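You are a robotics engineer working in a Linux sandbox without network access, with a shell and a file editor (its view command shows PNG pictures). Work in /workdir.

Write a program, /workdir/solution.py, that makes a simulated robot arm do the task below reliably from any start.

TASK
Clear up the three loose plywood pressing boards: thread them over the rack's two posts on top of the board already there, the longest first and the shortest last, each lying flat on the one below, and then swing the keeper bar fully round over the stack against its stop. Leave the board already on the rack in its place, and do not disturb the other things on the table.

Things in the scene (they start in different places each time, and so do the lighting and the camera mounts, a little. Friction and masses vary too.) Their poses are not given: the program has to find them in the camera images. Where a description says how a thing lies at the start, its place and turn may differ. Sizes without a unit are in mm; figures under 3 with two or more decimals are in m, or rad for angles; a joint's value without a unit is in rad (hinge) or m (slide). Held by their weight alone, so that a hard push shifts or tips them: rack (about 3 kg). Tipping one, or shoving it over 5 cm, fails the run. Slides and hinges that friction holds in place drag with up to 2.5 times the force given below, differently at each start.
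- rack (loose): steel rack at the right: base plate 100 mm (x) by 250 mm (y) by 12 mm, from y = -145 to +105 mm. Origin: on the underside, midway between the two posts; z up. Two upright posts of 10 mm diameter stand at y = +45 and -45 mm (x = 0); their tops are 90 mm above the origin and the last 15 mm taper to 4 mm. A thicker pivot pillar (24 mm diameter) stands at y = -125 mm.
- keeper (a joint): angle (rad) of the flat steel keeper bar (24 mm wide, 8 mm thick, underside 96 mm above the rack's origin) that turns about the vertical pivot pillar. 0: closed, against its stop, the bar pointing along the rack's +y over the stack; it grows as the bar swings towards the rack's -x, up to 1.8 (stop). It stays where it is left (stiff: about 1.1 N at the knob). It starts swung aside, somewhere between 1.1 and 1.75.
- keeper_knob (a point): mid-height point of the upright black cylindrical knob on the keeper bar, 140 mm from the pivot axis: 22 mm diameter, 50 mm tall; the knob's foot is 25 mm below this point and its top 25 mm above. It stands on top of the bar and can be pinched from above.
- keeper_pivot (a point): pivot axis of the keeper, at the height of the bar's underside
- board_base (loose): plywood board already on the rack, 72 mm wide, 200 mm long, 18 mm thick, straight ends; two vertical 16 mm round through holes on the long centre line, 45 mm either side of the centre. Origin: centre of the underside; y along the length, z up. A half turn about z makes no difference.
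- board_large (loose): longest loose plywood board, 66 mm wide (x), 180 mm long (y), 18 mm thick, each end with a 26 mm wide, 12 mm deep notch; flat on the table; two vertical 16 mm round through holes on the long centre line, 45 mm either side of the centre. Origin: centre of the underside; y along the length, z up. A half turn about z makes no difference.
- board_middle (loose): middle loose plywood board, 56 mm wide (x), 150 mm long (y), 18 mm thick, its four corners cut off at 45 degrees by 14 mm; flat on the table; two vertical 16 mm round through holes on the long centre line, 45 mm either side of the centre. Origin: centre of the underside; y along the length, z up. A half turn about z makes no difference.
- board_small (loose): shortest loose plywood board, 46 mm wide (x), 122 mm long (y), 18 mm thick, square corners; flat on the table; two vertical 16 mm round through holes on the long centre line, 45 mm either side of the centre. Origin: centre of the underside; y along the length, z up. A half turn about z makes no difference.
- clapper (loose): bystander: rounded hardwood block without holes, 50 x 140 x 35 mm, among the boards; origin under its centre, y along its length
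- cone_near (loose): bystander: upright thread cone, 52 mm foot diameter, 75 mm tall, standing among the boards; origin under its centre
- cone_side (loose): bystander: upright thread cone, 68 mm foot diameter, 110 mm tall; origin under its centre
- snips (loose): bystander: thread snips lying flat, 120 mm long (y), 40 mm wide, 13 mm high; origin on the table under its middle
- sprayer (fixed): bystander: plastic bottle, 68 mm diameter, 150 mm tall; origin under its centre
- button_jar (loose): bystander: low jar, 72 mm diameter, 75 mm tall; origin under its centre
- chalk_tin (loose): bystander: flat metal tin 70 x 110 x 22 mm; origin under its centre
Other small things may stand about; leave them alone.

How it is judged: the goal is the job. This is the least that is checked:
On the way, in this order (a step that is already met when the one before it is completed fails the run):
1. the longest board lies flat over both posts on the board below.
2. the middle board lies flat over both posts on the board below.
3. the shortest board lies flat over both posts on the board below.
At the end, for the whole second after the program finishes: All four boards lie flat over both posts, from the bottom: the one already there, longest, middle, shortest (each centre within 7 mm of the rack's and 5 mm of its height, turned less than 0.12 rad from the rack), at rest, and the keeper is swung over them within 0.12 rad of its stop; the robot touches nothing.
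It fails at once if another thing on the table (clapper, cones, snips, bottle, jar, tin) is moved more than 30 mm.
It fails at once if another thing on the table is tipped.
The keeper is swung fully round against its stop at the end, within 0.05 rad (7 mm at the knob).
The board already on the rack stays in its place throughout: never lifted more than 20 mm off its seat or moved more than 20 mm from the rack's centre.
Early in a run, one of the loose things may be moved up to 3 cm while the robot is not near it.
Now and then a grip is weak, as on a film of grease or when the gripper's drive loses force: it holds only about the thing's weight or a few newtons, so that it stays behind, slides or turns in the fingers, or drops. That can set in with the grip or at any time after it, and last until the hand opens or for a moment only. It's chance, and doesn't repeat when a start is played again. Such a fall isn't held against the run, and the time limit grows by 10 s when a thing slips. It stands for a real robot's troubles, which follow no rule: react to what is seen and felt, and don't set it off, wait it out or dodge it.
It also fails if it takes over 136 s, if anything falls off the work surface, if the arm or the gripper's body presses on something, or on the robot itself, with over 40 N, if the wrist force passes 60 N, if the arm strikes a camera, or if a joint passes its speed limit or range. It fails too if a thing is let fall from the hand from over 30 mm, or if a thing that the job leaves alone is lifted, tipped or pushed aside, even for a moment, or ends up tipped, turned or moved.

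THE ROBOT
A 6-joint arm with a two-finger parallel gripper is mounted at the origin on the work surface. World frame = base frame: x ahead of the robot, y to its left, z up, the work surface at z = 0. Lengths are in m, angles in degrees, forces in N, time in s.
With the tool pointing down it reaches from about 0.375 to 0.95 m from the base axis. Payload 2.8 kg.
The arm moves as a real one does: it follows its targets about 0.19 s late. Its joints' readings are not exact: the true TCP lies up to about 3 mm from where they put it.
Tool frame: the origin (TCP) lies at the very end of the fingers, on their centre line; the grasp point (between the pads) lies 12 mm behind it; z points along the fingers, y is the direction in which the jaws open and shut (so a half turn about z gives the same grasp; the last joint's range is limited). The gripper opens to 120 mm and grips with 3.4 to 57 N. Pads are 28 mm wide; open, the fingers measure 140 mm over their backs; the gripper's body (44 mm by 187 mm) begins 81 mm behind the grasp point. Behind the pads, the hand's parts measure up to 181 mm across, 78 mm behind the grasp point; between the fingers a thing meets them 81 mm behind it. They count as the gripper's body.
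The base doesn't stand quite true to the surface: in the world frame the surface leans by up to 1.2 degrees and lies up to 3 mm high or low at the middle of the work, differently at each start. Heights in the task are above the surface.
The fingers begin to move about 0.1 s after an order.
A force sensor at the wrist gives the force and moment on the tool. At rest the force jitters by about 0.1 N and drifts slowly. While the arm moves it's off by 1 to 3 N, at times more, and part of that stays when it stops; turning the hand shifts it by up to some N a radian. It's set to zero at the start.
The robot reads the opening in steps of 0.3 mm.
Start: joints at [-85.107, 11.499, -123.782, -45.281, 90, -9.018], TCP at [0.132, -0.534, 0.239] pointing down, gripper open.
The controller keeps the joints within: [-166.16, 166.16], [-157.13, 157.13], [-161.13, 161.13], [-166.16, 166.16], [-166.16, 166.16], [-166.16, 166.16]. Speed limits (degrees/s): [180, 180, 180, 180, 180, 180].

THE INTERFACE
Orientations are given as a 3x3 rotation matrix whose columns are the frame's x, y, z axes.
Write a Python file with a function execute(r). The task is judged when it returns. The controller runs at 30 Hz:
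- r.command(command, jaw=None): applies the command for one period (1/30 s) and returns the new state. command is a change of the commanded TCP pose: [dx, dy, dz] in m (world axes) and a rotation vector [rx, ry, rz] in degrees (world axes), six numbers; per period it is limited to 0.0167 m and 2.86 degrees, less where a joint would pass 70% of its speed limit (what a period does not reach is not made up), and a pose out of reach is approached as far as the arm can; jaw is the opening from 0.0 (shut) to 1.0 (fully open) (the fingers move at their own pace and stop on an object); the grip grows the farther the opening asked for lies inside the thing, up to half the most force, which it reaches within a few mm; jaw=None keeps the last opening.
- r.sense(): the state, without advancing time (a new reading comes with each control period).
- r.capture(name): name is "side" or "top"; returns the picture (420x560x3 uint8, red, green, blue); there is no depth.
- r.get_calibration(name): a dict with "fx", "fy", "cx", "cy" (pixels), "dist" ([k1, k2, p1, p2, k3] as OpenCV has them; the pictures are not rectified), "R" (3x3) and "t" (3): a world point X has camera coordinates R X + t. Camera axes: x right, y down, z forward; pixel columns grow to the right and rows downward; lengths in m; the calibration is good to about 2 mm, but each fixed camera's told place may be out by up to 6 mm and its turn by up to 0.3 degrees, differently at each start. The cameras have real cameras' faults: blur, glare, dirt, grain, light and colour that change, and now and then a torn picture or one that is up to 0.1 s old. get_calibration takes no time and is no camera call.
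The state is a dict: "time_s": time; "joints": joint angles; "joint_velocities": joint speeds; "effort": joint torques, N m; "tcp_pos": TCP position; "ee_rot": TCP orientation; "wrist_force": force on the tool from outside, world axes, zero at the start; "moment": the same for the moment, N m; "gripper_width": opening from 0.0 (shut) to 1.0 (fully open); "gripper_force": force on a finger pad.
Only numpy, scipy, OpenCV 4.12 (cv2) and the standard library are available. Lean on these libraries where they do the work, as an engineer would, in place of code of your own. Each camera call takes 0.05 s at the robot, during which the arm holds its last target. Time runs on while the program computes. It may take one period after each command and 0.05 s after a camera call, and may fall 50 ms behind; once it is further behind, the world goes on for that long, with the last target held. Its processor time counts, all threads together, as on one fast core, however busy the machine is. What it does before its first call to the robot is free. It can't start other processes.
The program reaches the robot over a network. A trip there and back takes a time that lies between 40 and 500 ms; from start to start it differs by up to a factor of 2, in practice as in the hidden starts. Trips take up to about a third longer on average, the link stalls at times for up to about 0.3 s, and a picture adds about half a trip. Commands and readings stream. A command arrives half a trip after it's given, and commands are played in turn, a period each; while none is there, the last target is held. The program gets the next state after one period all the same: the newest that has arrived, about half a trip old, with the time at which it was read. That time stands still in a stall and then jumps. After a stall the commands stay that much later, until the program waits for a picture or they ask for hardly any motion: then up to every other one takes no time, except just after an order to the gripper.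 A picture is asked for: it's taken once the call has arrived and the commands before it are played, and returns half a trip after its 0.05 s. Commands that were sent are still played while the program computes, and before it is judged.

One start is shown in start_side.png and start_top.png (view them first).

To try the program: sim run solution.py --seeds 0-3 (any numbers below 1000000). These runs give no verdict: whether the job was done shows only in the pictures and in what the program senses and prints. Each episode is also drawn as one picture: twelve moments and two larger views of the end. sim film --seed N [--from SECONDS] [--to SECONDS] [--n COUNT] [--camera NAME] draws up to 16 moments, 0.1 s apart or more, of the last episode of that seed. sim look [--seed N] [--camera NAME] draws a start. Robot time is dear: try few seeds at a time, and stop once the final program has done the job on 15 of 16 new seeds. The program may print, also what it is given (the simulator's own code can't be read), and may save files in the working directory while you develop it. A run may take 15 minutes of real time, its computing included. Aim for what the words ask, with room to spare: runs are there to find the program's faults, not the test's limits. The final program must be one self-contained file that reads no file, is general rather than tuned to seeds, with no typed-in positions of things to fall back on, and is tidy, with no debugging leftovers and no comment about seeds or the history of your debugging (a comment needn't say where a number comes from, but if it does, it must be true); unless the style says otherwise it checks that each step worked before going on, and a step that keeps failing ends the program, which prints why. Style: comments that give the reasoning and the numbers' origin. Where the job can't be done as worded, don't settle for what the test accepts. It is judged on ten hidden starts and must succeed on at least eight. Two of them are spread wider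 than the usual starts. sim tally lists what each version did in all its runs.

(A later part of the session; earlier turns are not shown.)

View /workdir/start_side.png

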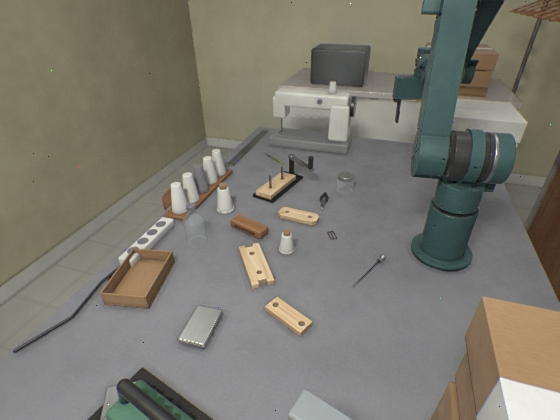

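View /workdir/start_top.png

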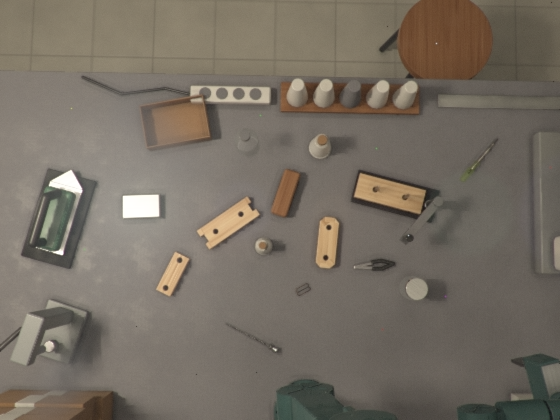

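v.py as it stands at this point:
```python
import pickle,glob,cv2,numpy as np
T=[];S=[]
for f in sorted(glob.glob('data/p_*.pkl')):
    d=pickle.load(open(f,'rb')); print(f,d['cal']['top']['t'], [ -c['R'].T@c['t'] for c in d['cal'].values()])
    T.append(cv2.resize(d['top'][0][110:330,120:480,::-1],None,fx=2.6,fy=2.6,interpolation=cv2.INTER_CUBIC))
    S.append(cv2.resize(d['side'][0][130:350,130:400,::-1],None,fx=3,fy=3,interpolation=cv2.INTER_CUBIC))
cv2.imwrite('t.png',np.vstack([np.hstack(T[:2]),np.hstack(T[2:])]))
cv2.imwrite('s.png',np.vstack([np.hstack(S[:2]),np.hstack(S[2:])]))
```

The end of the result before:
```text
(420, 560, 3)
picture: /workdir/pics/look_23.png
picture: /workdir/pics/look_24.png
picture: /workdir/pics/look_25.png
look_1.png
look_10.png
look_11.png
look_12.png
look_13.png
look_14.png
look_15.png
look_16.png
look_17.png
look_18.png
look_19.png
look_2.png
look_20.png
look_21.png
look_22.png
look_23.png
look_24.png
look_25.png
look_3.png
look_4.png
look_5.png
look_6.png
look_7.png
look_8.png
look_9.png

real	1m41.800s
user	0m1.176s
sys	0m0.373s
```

```bash
cd /workdir; mkdir looks; for i in $(seq 2 25); do cp pics/look_$i.png looks/top_$((i+8)).png; done; python3 -c "
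import cv2,numpy as np
I=[cv2.imread('looks/top_%d.png'%s)[90:350,90:500].copy() for s in range(10,34)]
for s,i in zip(range(10,34),I): cv2.putText(i,str(s),(5,250),0,.6,(0,255,255),1)
cv2.imwrite('t.png',np.vstack([np.hstack(I[k:k+4]) for k in range(0,24,4)]))"
```

View /workdir/t.png

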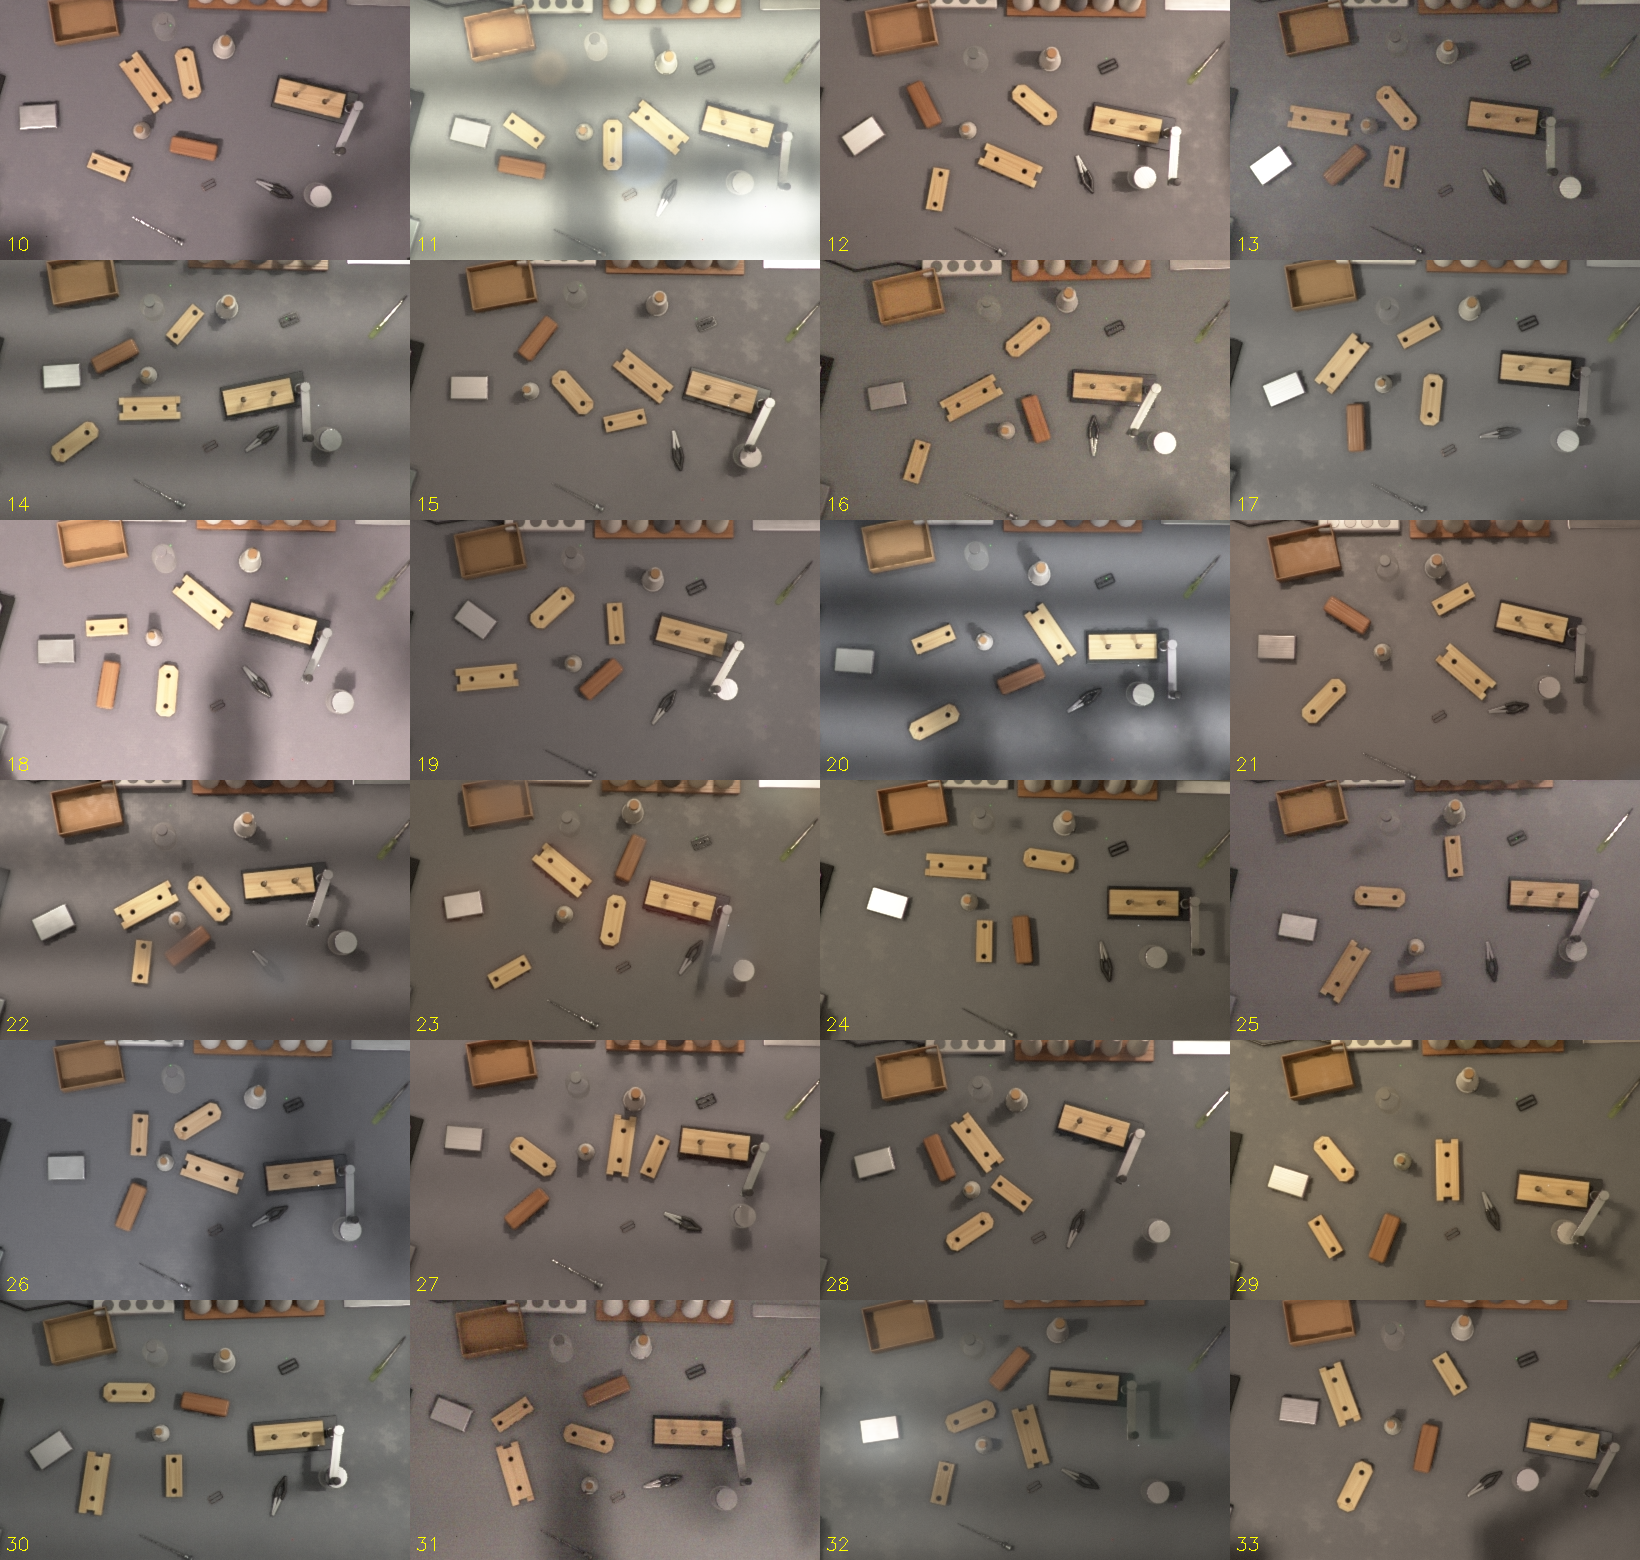

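```bash
cd /workdir; cat > vis.py <<'E'
import numpy as np, cv2
from scipy.optimize import least_squares
from scipy.spatial.transform import Rotation
THICK=0.018; HOLE_Y=0.045; HOLE_R=0.008
SIZE={'base':(0.072,0.200),'large':(0.066,0.180),'middle':(0.056,0.150),'small':(0.046,0.122)}
def rot_z(a):
    c,s=np.cos(a),np.sin(a); return np.array([[c,-s,0],[s,c,0],[0,0,1.]])
def outline(name,x,y):
    w,l=SIZE[name]; x=np.abs(x); y=np.abs(y)
    d=np.maximum(x-w/2,y-l/2)
    if name=='large': d=np.maximum(d,np.minimum(0.013-x,y-(l/2-0.012)))
    if name=='middle': d=np.maximum(d,(x+y-(w/2+l/2-0.014))/np.sqrt(2))
    return np.maximum(d,HOLE_R-np.hypot(x,y-HOLE_Y))
class Camera:
    def __init__(s,c):
        s.K=np.array([[c['fx'],0,c['cx']],[0,c['fy'],c['cy']],[0,0,1.]]); s.dist=np.array(c['dist'],float)
        s.R=np.array(c['R']); s.C=-s.R.T@np.array(c['t'])
    def project(s,X):
        X=np.asarray(X,float); P=(X.reshape(-1,3)-s.C)@s.R.T
        return cv2.projectPoints(P,np.zeros(3),np.zeros(3),s.K,s.dist)[0].reshape(X.shape[:-1]+(2,))
    def rays(s,uv):
        n=cv2.undistortPoints(np.asarray(uv,float).reshape(-1,1,2),s.K,s.dist).reshape(-1,2)
        return np.c_[n,np.ones(len(n))]@s.R
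def balance(img):
    f=img.astype(np.float32); m=np.median(f[140:330:3,150:400:3].reshape(-1,3)/(f[140:330:3,150:400:3].reshape(-1,3).mean(1,keepdims=True)+1),0)
    return f/m
def woodness(img):
    f=balance(img); return (f[...,0]+f[...,1])/2-f[...,2]
STEP=0.003
def detect(cam,img,names=SIZE):
    xs=np.arange(0.2,1.0,STEP); ys=np.arange(-0.55,0.6,STEP)
    X,Y=np.meshgrid(xs,ys); uv=cam.project(np.dstack([X,Y,0*X+THICK])).astype(np.float32)
    f=balance(img); w=f[...,1]-f[...,2]
    W=cv2.remap(w,uv[...,0],uv[...,1],cv2.INTER_LINEAR)
    out={}
    for n in names:
        h=int(np.hypot(*SIZE[n])/2/STEP)+4; g=np.arange(-h,h+1)*STEP; gx,gy=np.meshgrid(g,g); best=(-1,)
        for a in np.radians(np.arange(0,180,5)):
            x=np.cos(a)*gx+np.sin(a)*gy; y=-np.sin(a)*gx+np.cos(a)*gy
            d=outline(n,x,y); T=np.clip(.5-d/.006,0,1).astype(np.float32); M=(d<0.012).astype(np.float32)
            T=(T-(T*M).sum()/M.sum())*M
            c=cv2.filter2D(W,-1,T); m1=cv2.filter2D(W,-1,M); m2=cv2.filter2D(W*W,-1,M)
            S=c/np.sqrt((np.maximum(m2-m1*m1/M.sum(),0)+M.sum()*9)*(T*T).sum())
            _,v,_,p=cv2.minMaxLoc(S)
            if v>best[0]: best=(v,xs[p[0]],ys[p[1]],a)
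        out[n]=best
    return out
E
cat > t1.py <<'E'
from vis import *
import pickle,glob,time
for f in sorted(glob.glob('data/p_*.pkl')):
    d=pickle.load(open(f,'rb')); cam=Camera(d['cal']['top']); t=time.process_time()
    print(f,{k:np.round(v,3).tolist() for k,v in detect(cam,d['top'][0]).items()},time.process_time()-t)
O=[]
for s in range(10,34):
    img=cv2.imread('looks/top_%d.png'%s)[...,::-1]
    o=detect(cam,img); print(s,[round(v[0],2) for v in o.values()])
    i=cv2.cvtColor(np.clip(woodness(img)*2+50,0,255).astype(np.uint8),cv2.COLOR_GRAY2BGR)
    for k,v in o.items(): cv2.putText(i,k[0],tuple(cam.project([v[1],v[2],.018]).astype(int)+[-4,4]),0,.5,(0,0,255),1)
    O.append(i[90:350,90:500])
cv2.imwrite('t.png',np.vstack([np.hstack(O[k:k+4]) for k in range(0,24,4)]))
E
python3 t1.py
```

View /workdir/t.png

```text
data/p_1799220276120891906.pkl {'base': [0.949, 0.494, -0.214, 0.262], 'large': [0.955, 0.518, 0.095, 0.96], 'middle': [0.951, 0.563, 0.245, 2.443], 'small': [0.966, 0.437, 0.014, 0.611]} 3.963032018
data/p_1799220278593623940.pkl {'base': [0.922, 0.68, -0.163, 2.88], 'large': [0.939, 0.335, 0.371, 0.698], 'middle': [0.931, 0.635, 0.053, 2.182], 'small': [0.943, 0.656, 0.206, 1.222]} 3.719289653999999
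data/p_1799220279350020015.pkl {'base': [0.923, 0.608, -0.163, 2.88], 'large': [0.921, 0.56, 0.047, 1.658], 'middle': [0.936, 0.626, 0.368, 1.222], 'small': [0.959, 0.353, 0.344, 1.396]} 4.199679955000001
data/p_1799220279494092092.pkl {'base': [0.911, 0.569, -0.193, 0.087], 'large': [0.942, 0.449, 0.149, 1.309], 'middle': [0.946, 0.395, 0.299, 1.571], 'small': [0.938, 0.575, 0.365, 2.531]} 4.139291191
10 [0.92, 0.94, 0.96, 0.97]
11 [0.93, 0.9, 0.9, 0.95]
12 [0.93, 0.94, 0.96, 0.93]
13 [0.91, 0.91, 0.93, 0.93]
14 [0.92, 0.93, 0.94, 0.95]
15 [0.94, 0.93, 0.94, 0.95]
16 [0.89, 0.94, 0.94, 0.92]
17 [0.93, 0.93, 0.96, 0.95]
18 [0.95, 0.91, 0.93, 0.95]
19 [0.92, 0.93, 0.94, 0.95]
20 [0.92, 0.96, 0.93, 0.96]
21 [0.91, 0.95, 0.93, 0.94]
22 [0.9, 0.95, 0.94, 0.91]
23 [0.93, 0.93, 0.94, 0.93]
24 [0.92, 0.92, 0.93, 0.95]
25 [0.91, 0.94, 0.93, 0.94]
26 [0.91, 0.93, 0.94, 0.95]
27 [0.94, 0.94, 0.95, 0.94]
28 [0.94, 0.95, 0.95, 0.94]
29 [0.91, 0.91, 0.93, 0.93]
30 [0.91, 0.92, 0.94, 0.94]
31 [0.91, 0.91, 0.91, 0.91]
32 [0.9, 0.92, 0.92, 0.92]
33 [0.92, 0.92, 0.94, 0.92]
```

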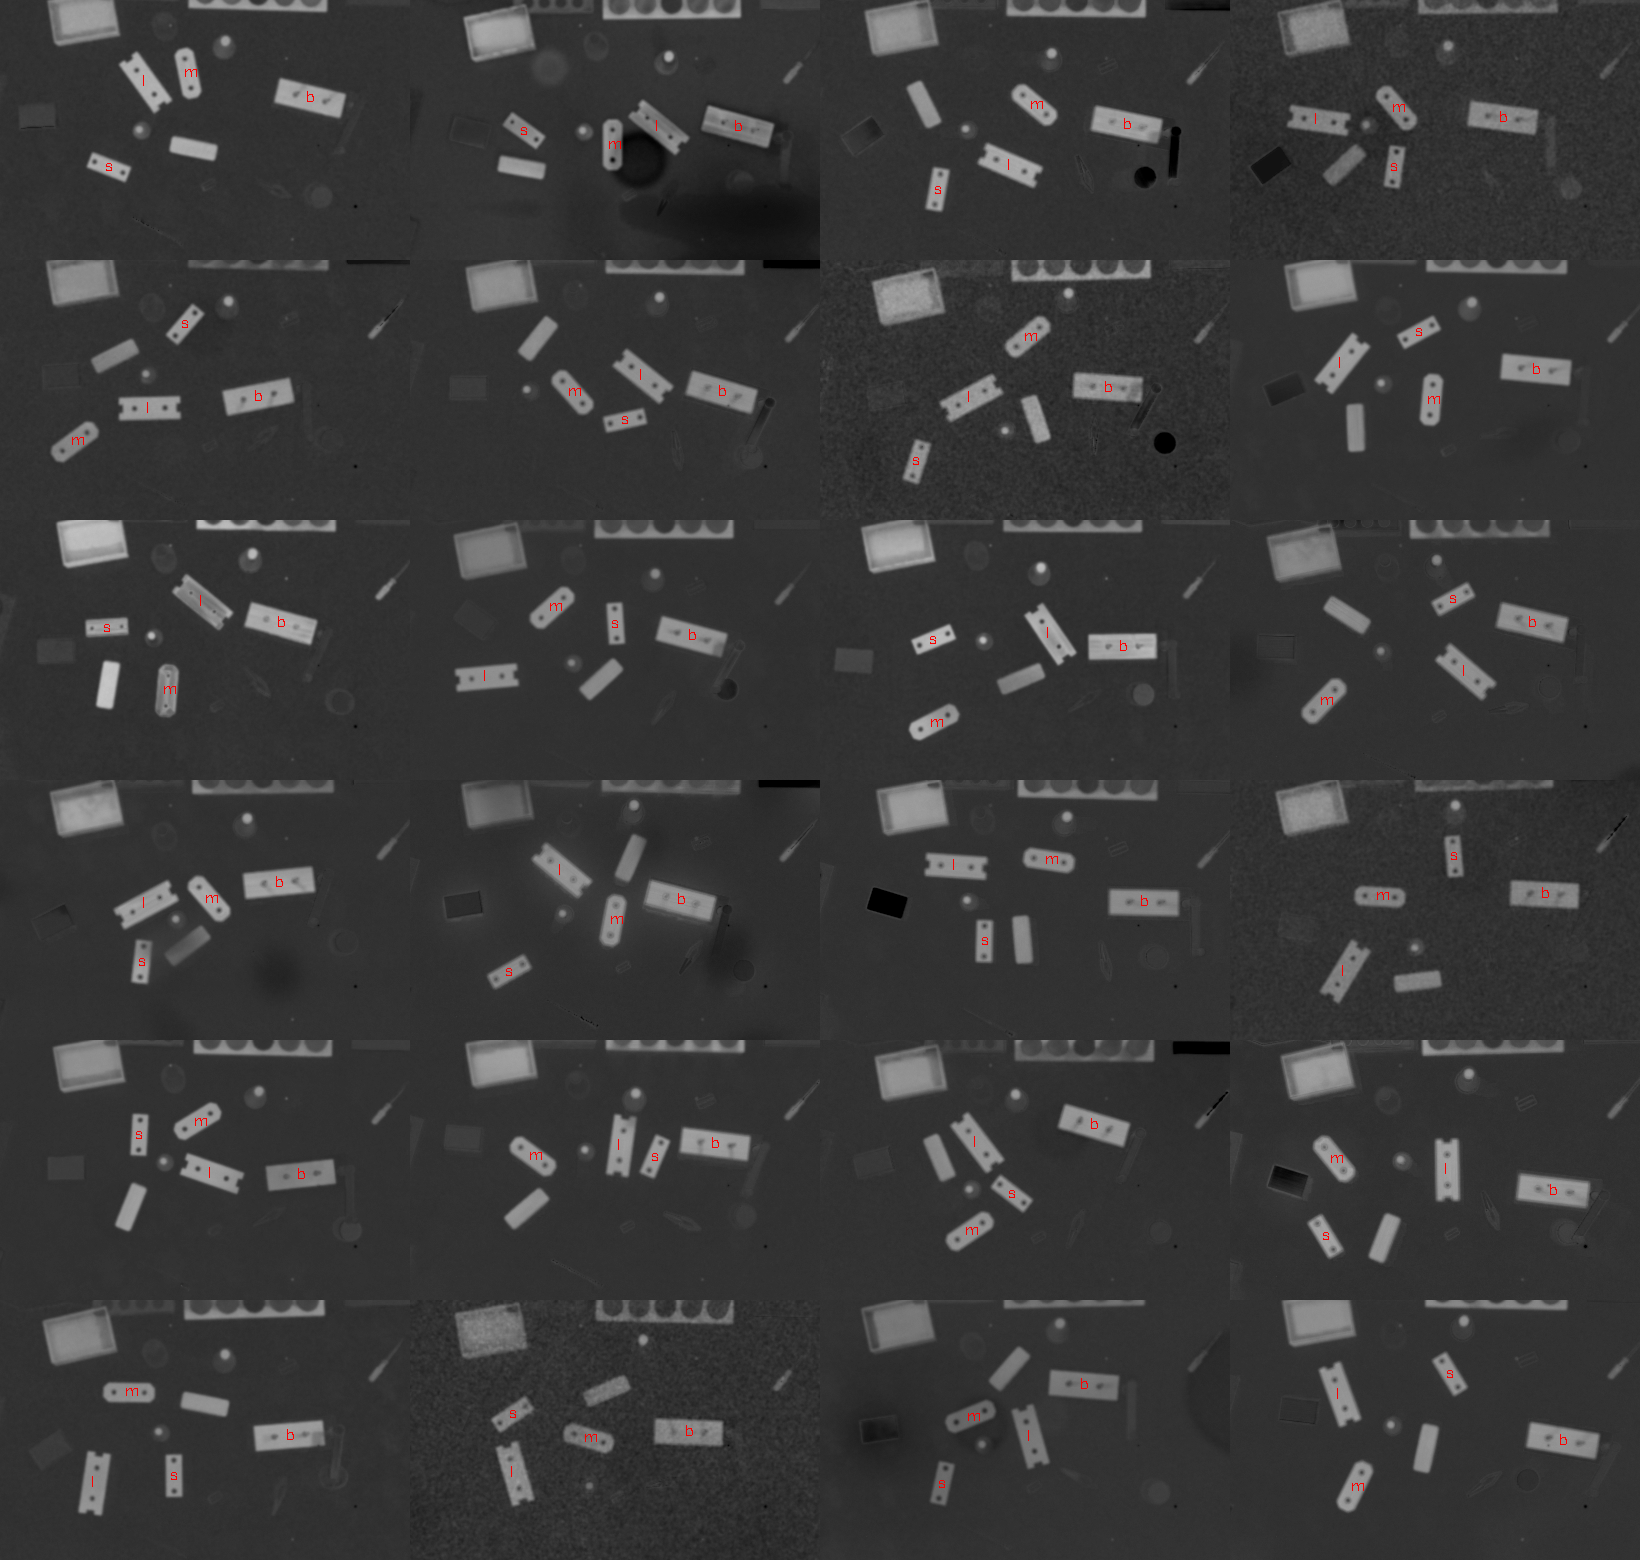

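```bash
cd /workdir; cat > exp1.py <<'E'
import numpy as np, pickle
from scipy.spatial.transform import Rotation as Ro
def tool(a):
    c,s=np.cos(a),np.sin(a); return np.array([[c,s,0],[s,-c,0],[0,0,-1.]])
def execute(r):
    s=r.sense(); P=s['tcp_pos'].copy(); R=s['ee_rot'].copy(); log=[]; pics=[]; tag=['']
    def step(p,Rn,jaw=None):
        nonlocal P,R,s
        s=r.command(list(p-P)+list(Ro.from_matrix(Rn@R.T).as_rotvec(degrees=True)),jaw); P=p.copy();R=Rn
        log.append((tag[0],P,R,s))
    def move(p,a,v=0.3):
        p=np.array(p,float); p0=P;R0=R; rv=Ro.from_matrix(tool(a)@R.T).as_rotvec()
        n=int(30*max(1.57*np.linalg.norm(p-P)/v,1.57*np.linalg.norm(rv)/1.2,.4))
        for i in range(1,n+1):
            u=.5-.5*np.cos(np.pi*i/n); step(p0+u*(p-p0),Ro.from_rotvec(u*rv).as_matrix()@R0)
    def wait(n,jaw=None):
        for i in range(n): step(P,R,jaw)
    def pic(t):
        wait(12); pics.append((t,r.capture('top'),r.capture('side'),r.sense())); wait(1); print(t,s['time_s'],(s['tcp_pos']-P).round(4),Ro.from_matrix(s['ee_rot']@R.T).as_rotvec(degrees=True).round(2),s['joints'].round(1),s['wrist_force'].round(1),s['gripper_width']*120,s['gripper_force'])
    h=-np.pi/2
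    pic('start')
    tag[0]='free'
    move([.45,-.25,.22],h); pic('a')
    move([.45,-.05,.2],h); wait(20,0.); pic('b')
    move([.45,-.05,.025],h); pic('c')
    tag[0]='touch'
    while s['wrist_force'][2]-pics[-1][3]['wrist_force'][2]<4 and P[2]>-.025: step(P-[0,0,.006/30],R)
    wait(20); move([.45,-.05,.2],h)
    zt=min(l[3]['tcp_pos'][2] for l in log); print('zt',zt)
    tag[0]='grasp'
    a=1.658+h
    wait(1,.85); move([.56,.047,.2],a); pic('hover')
    move([.56,.047,.05],a); pic('low')
    move([.56,.047,zt+.006],a,.05); tag[0]='close'; wait(40,.3); pic('closed')
    tag[0]='lift';move([.56,.047,.18],a); pic('lifted')
    move([.45,-.05,.13],h); pic('h1')
    move([.45,-.05,.13],0); pic('h2')
    move([.5,-.05,.18],h-.26)
    move([.608,-.163,.18],h-.26); move([.608,-.163,.115],h-.26); pic('rack')
    move([.608,-.163,.18],h-.26); move([.56,.047,.18],a); move([.56,.047,zt+.008],a,.1); tag[0]='open';wait(30,.85); move([.56,.047,.2],a)
    pickle.dump((log,pics,{n:r.get_calibration(n) for n in('top','side')}),open('data/e1.pkl','wb'))
E
sim run exp1.py --seeds 0
cat > v.py <<'E'
import pickle,cv2,numpy as np
log,pics,cal=pickle.load(open('data/e1.pkl','rb'))
T=[cv2.resize(p[1][110:330,180:480,::-1],None,fx=2,fy=2,interpolation=cv2.INTER_CUBIC) for p in pics]+[np.zeros((440,600,3),np.uint8)]
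S=[cv2.resize(p[2][70:290,160:460,::-1],None,fx=2,fy=2,interpolation=cv2.INTER_CUBIC) for p in pics]+[np.zeros((440,600,3),np.uint8)]
cv2.imwrite('t.png',np.vstack([np.hstack(T[k:k+3]) for k in range(0,12,3)]))
cv2.imwrite('s.png',np.vstack([np.hstack(S[k:k+3]) for k in range(0,12,3)]))
E
python3 v.py
```

View /workdir/t.png

View /workdir/s.png

```text
seed 0: ran (52.78 s)
  peaks (forces smoothed over 0.04 s; joint_speed as a share of its limit): {'wrist_N': 41.86, 'joint_speed': 0.39}
  printed:
    start 1.4167 [ 0.     -0.      0.0001] [-0.01  0.    0.  ] [ -85.1   11.5 -124.2  -45.    90.    -9. ] [ 0.  -0.   0.2] 120.0159893404397 0.0
    a 5.2167 [ 0.0003 -0.0044  0.004 ] [-0.64  0.11 -0.  ] [ -38.8    9.5 -130.   -49.8   89.4   51.2] [ 0.1 -0.2  0.1] 120.0159893404397 0.0
    b 8.5083 [ 0.0004 -0.0045  0.0041] [-0.66  0.1  -0.01] [ -17.5    4.9 -140.5  -55.5   89.3   72.5] [ 0.2  0.  -0. ] 0.5756162558294471 0.0
    c 10.9833 [ 0.0004 -0.0045  0.0041] [-0.66  0.11 -0.  ] [ -17.5   43.2 -143.3  -96.6   89.3   72.5] [0.3 0.  0.3] 0.5756162558294471 0.0
    zt 0.0007974741601069323
    hover 21.7 [ 0.0004 -0.0045  0.0041] [-0.05 -0.66 -0.  ] [  -4.5   17.1 -124.5  -52.2   90.    -9.5] [-1.  -0.5  0.1] 101.88407728181213 0.0
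    low 24.0583 [ 0.0004 -0.0045  0.0041] [-0.05 -0.66 -0.  ] [  -4.5   40.  -127.   -77.6   90.    -9.5] [-0.9 -0.5  0.1] 101.88407728181213 0.0
    closed 28.3333 [ 0.0007 -0.0044  0.0043] [-0.02 -0.71  0.  ] [  -4.5   47.2 -125.8  -83.7   90.    -9.5] [-2.6 -0.9  5.2] 65.90806129247167 28.409496545791626
    lifted 30.8 [ 0.0004 -0.0043  0.0041] [-0.02 -0.66 -0.  ] [  -4.5   19.7 -125.4  -55.8   90.    -9.5] [-0.8 -0.4 -1.2] 65.90806129247167 28.38016390800476
    h1 34.5667 [ 0.0004 -0.0045  0.0041] [-0.67  0.11 -0.  ] [ -17.5   19.  -143.8  -72.9   89.3   72.5] [ 0.2 -0.1 -0.7] 65.90806129247167 28.38035613298416
    h2 38.2167 [ 0.0004 -0.0044  0.004 ] [-0.1  -0.65 -0.  ] [ -17.9   19.3 -144.3  -74.2   90.1  -17.9] [-0.7 -0.7 -0.8] 65.90806129247167 28.38048756122589
    rack 43.4333 [ 0.0004 -0.0045  0.0041] [-0.61  0.27 -0.  ] [ -23.    34.3 -114.9  -59.2   89.3   81.9] [ 0.5  0.1 -0.9] 65.90806129247167 28.37958723306656
seed 0 drawn, picture: /workdir/pics/film_5_0.png
1 run
```

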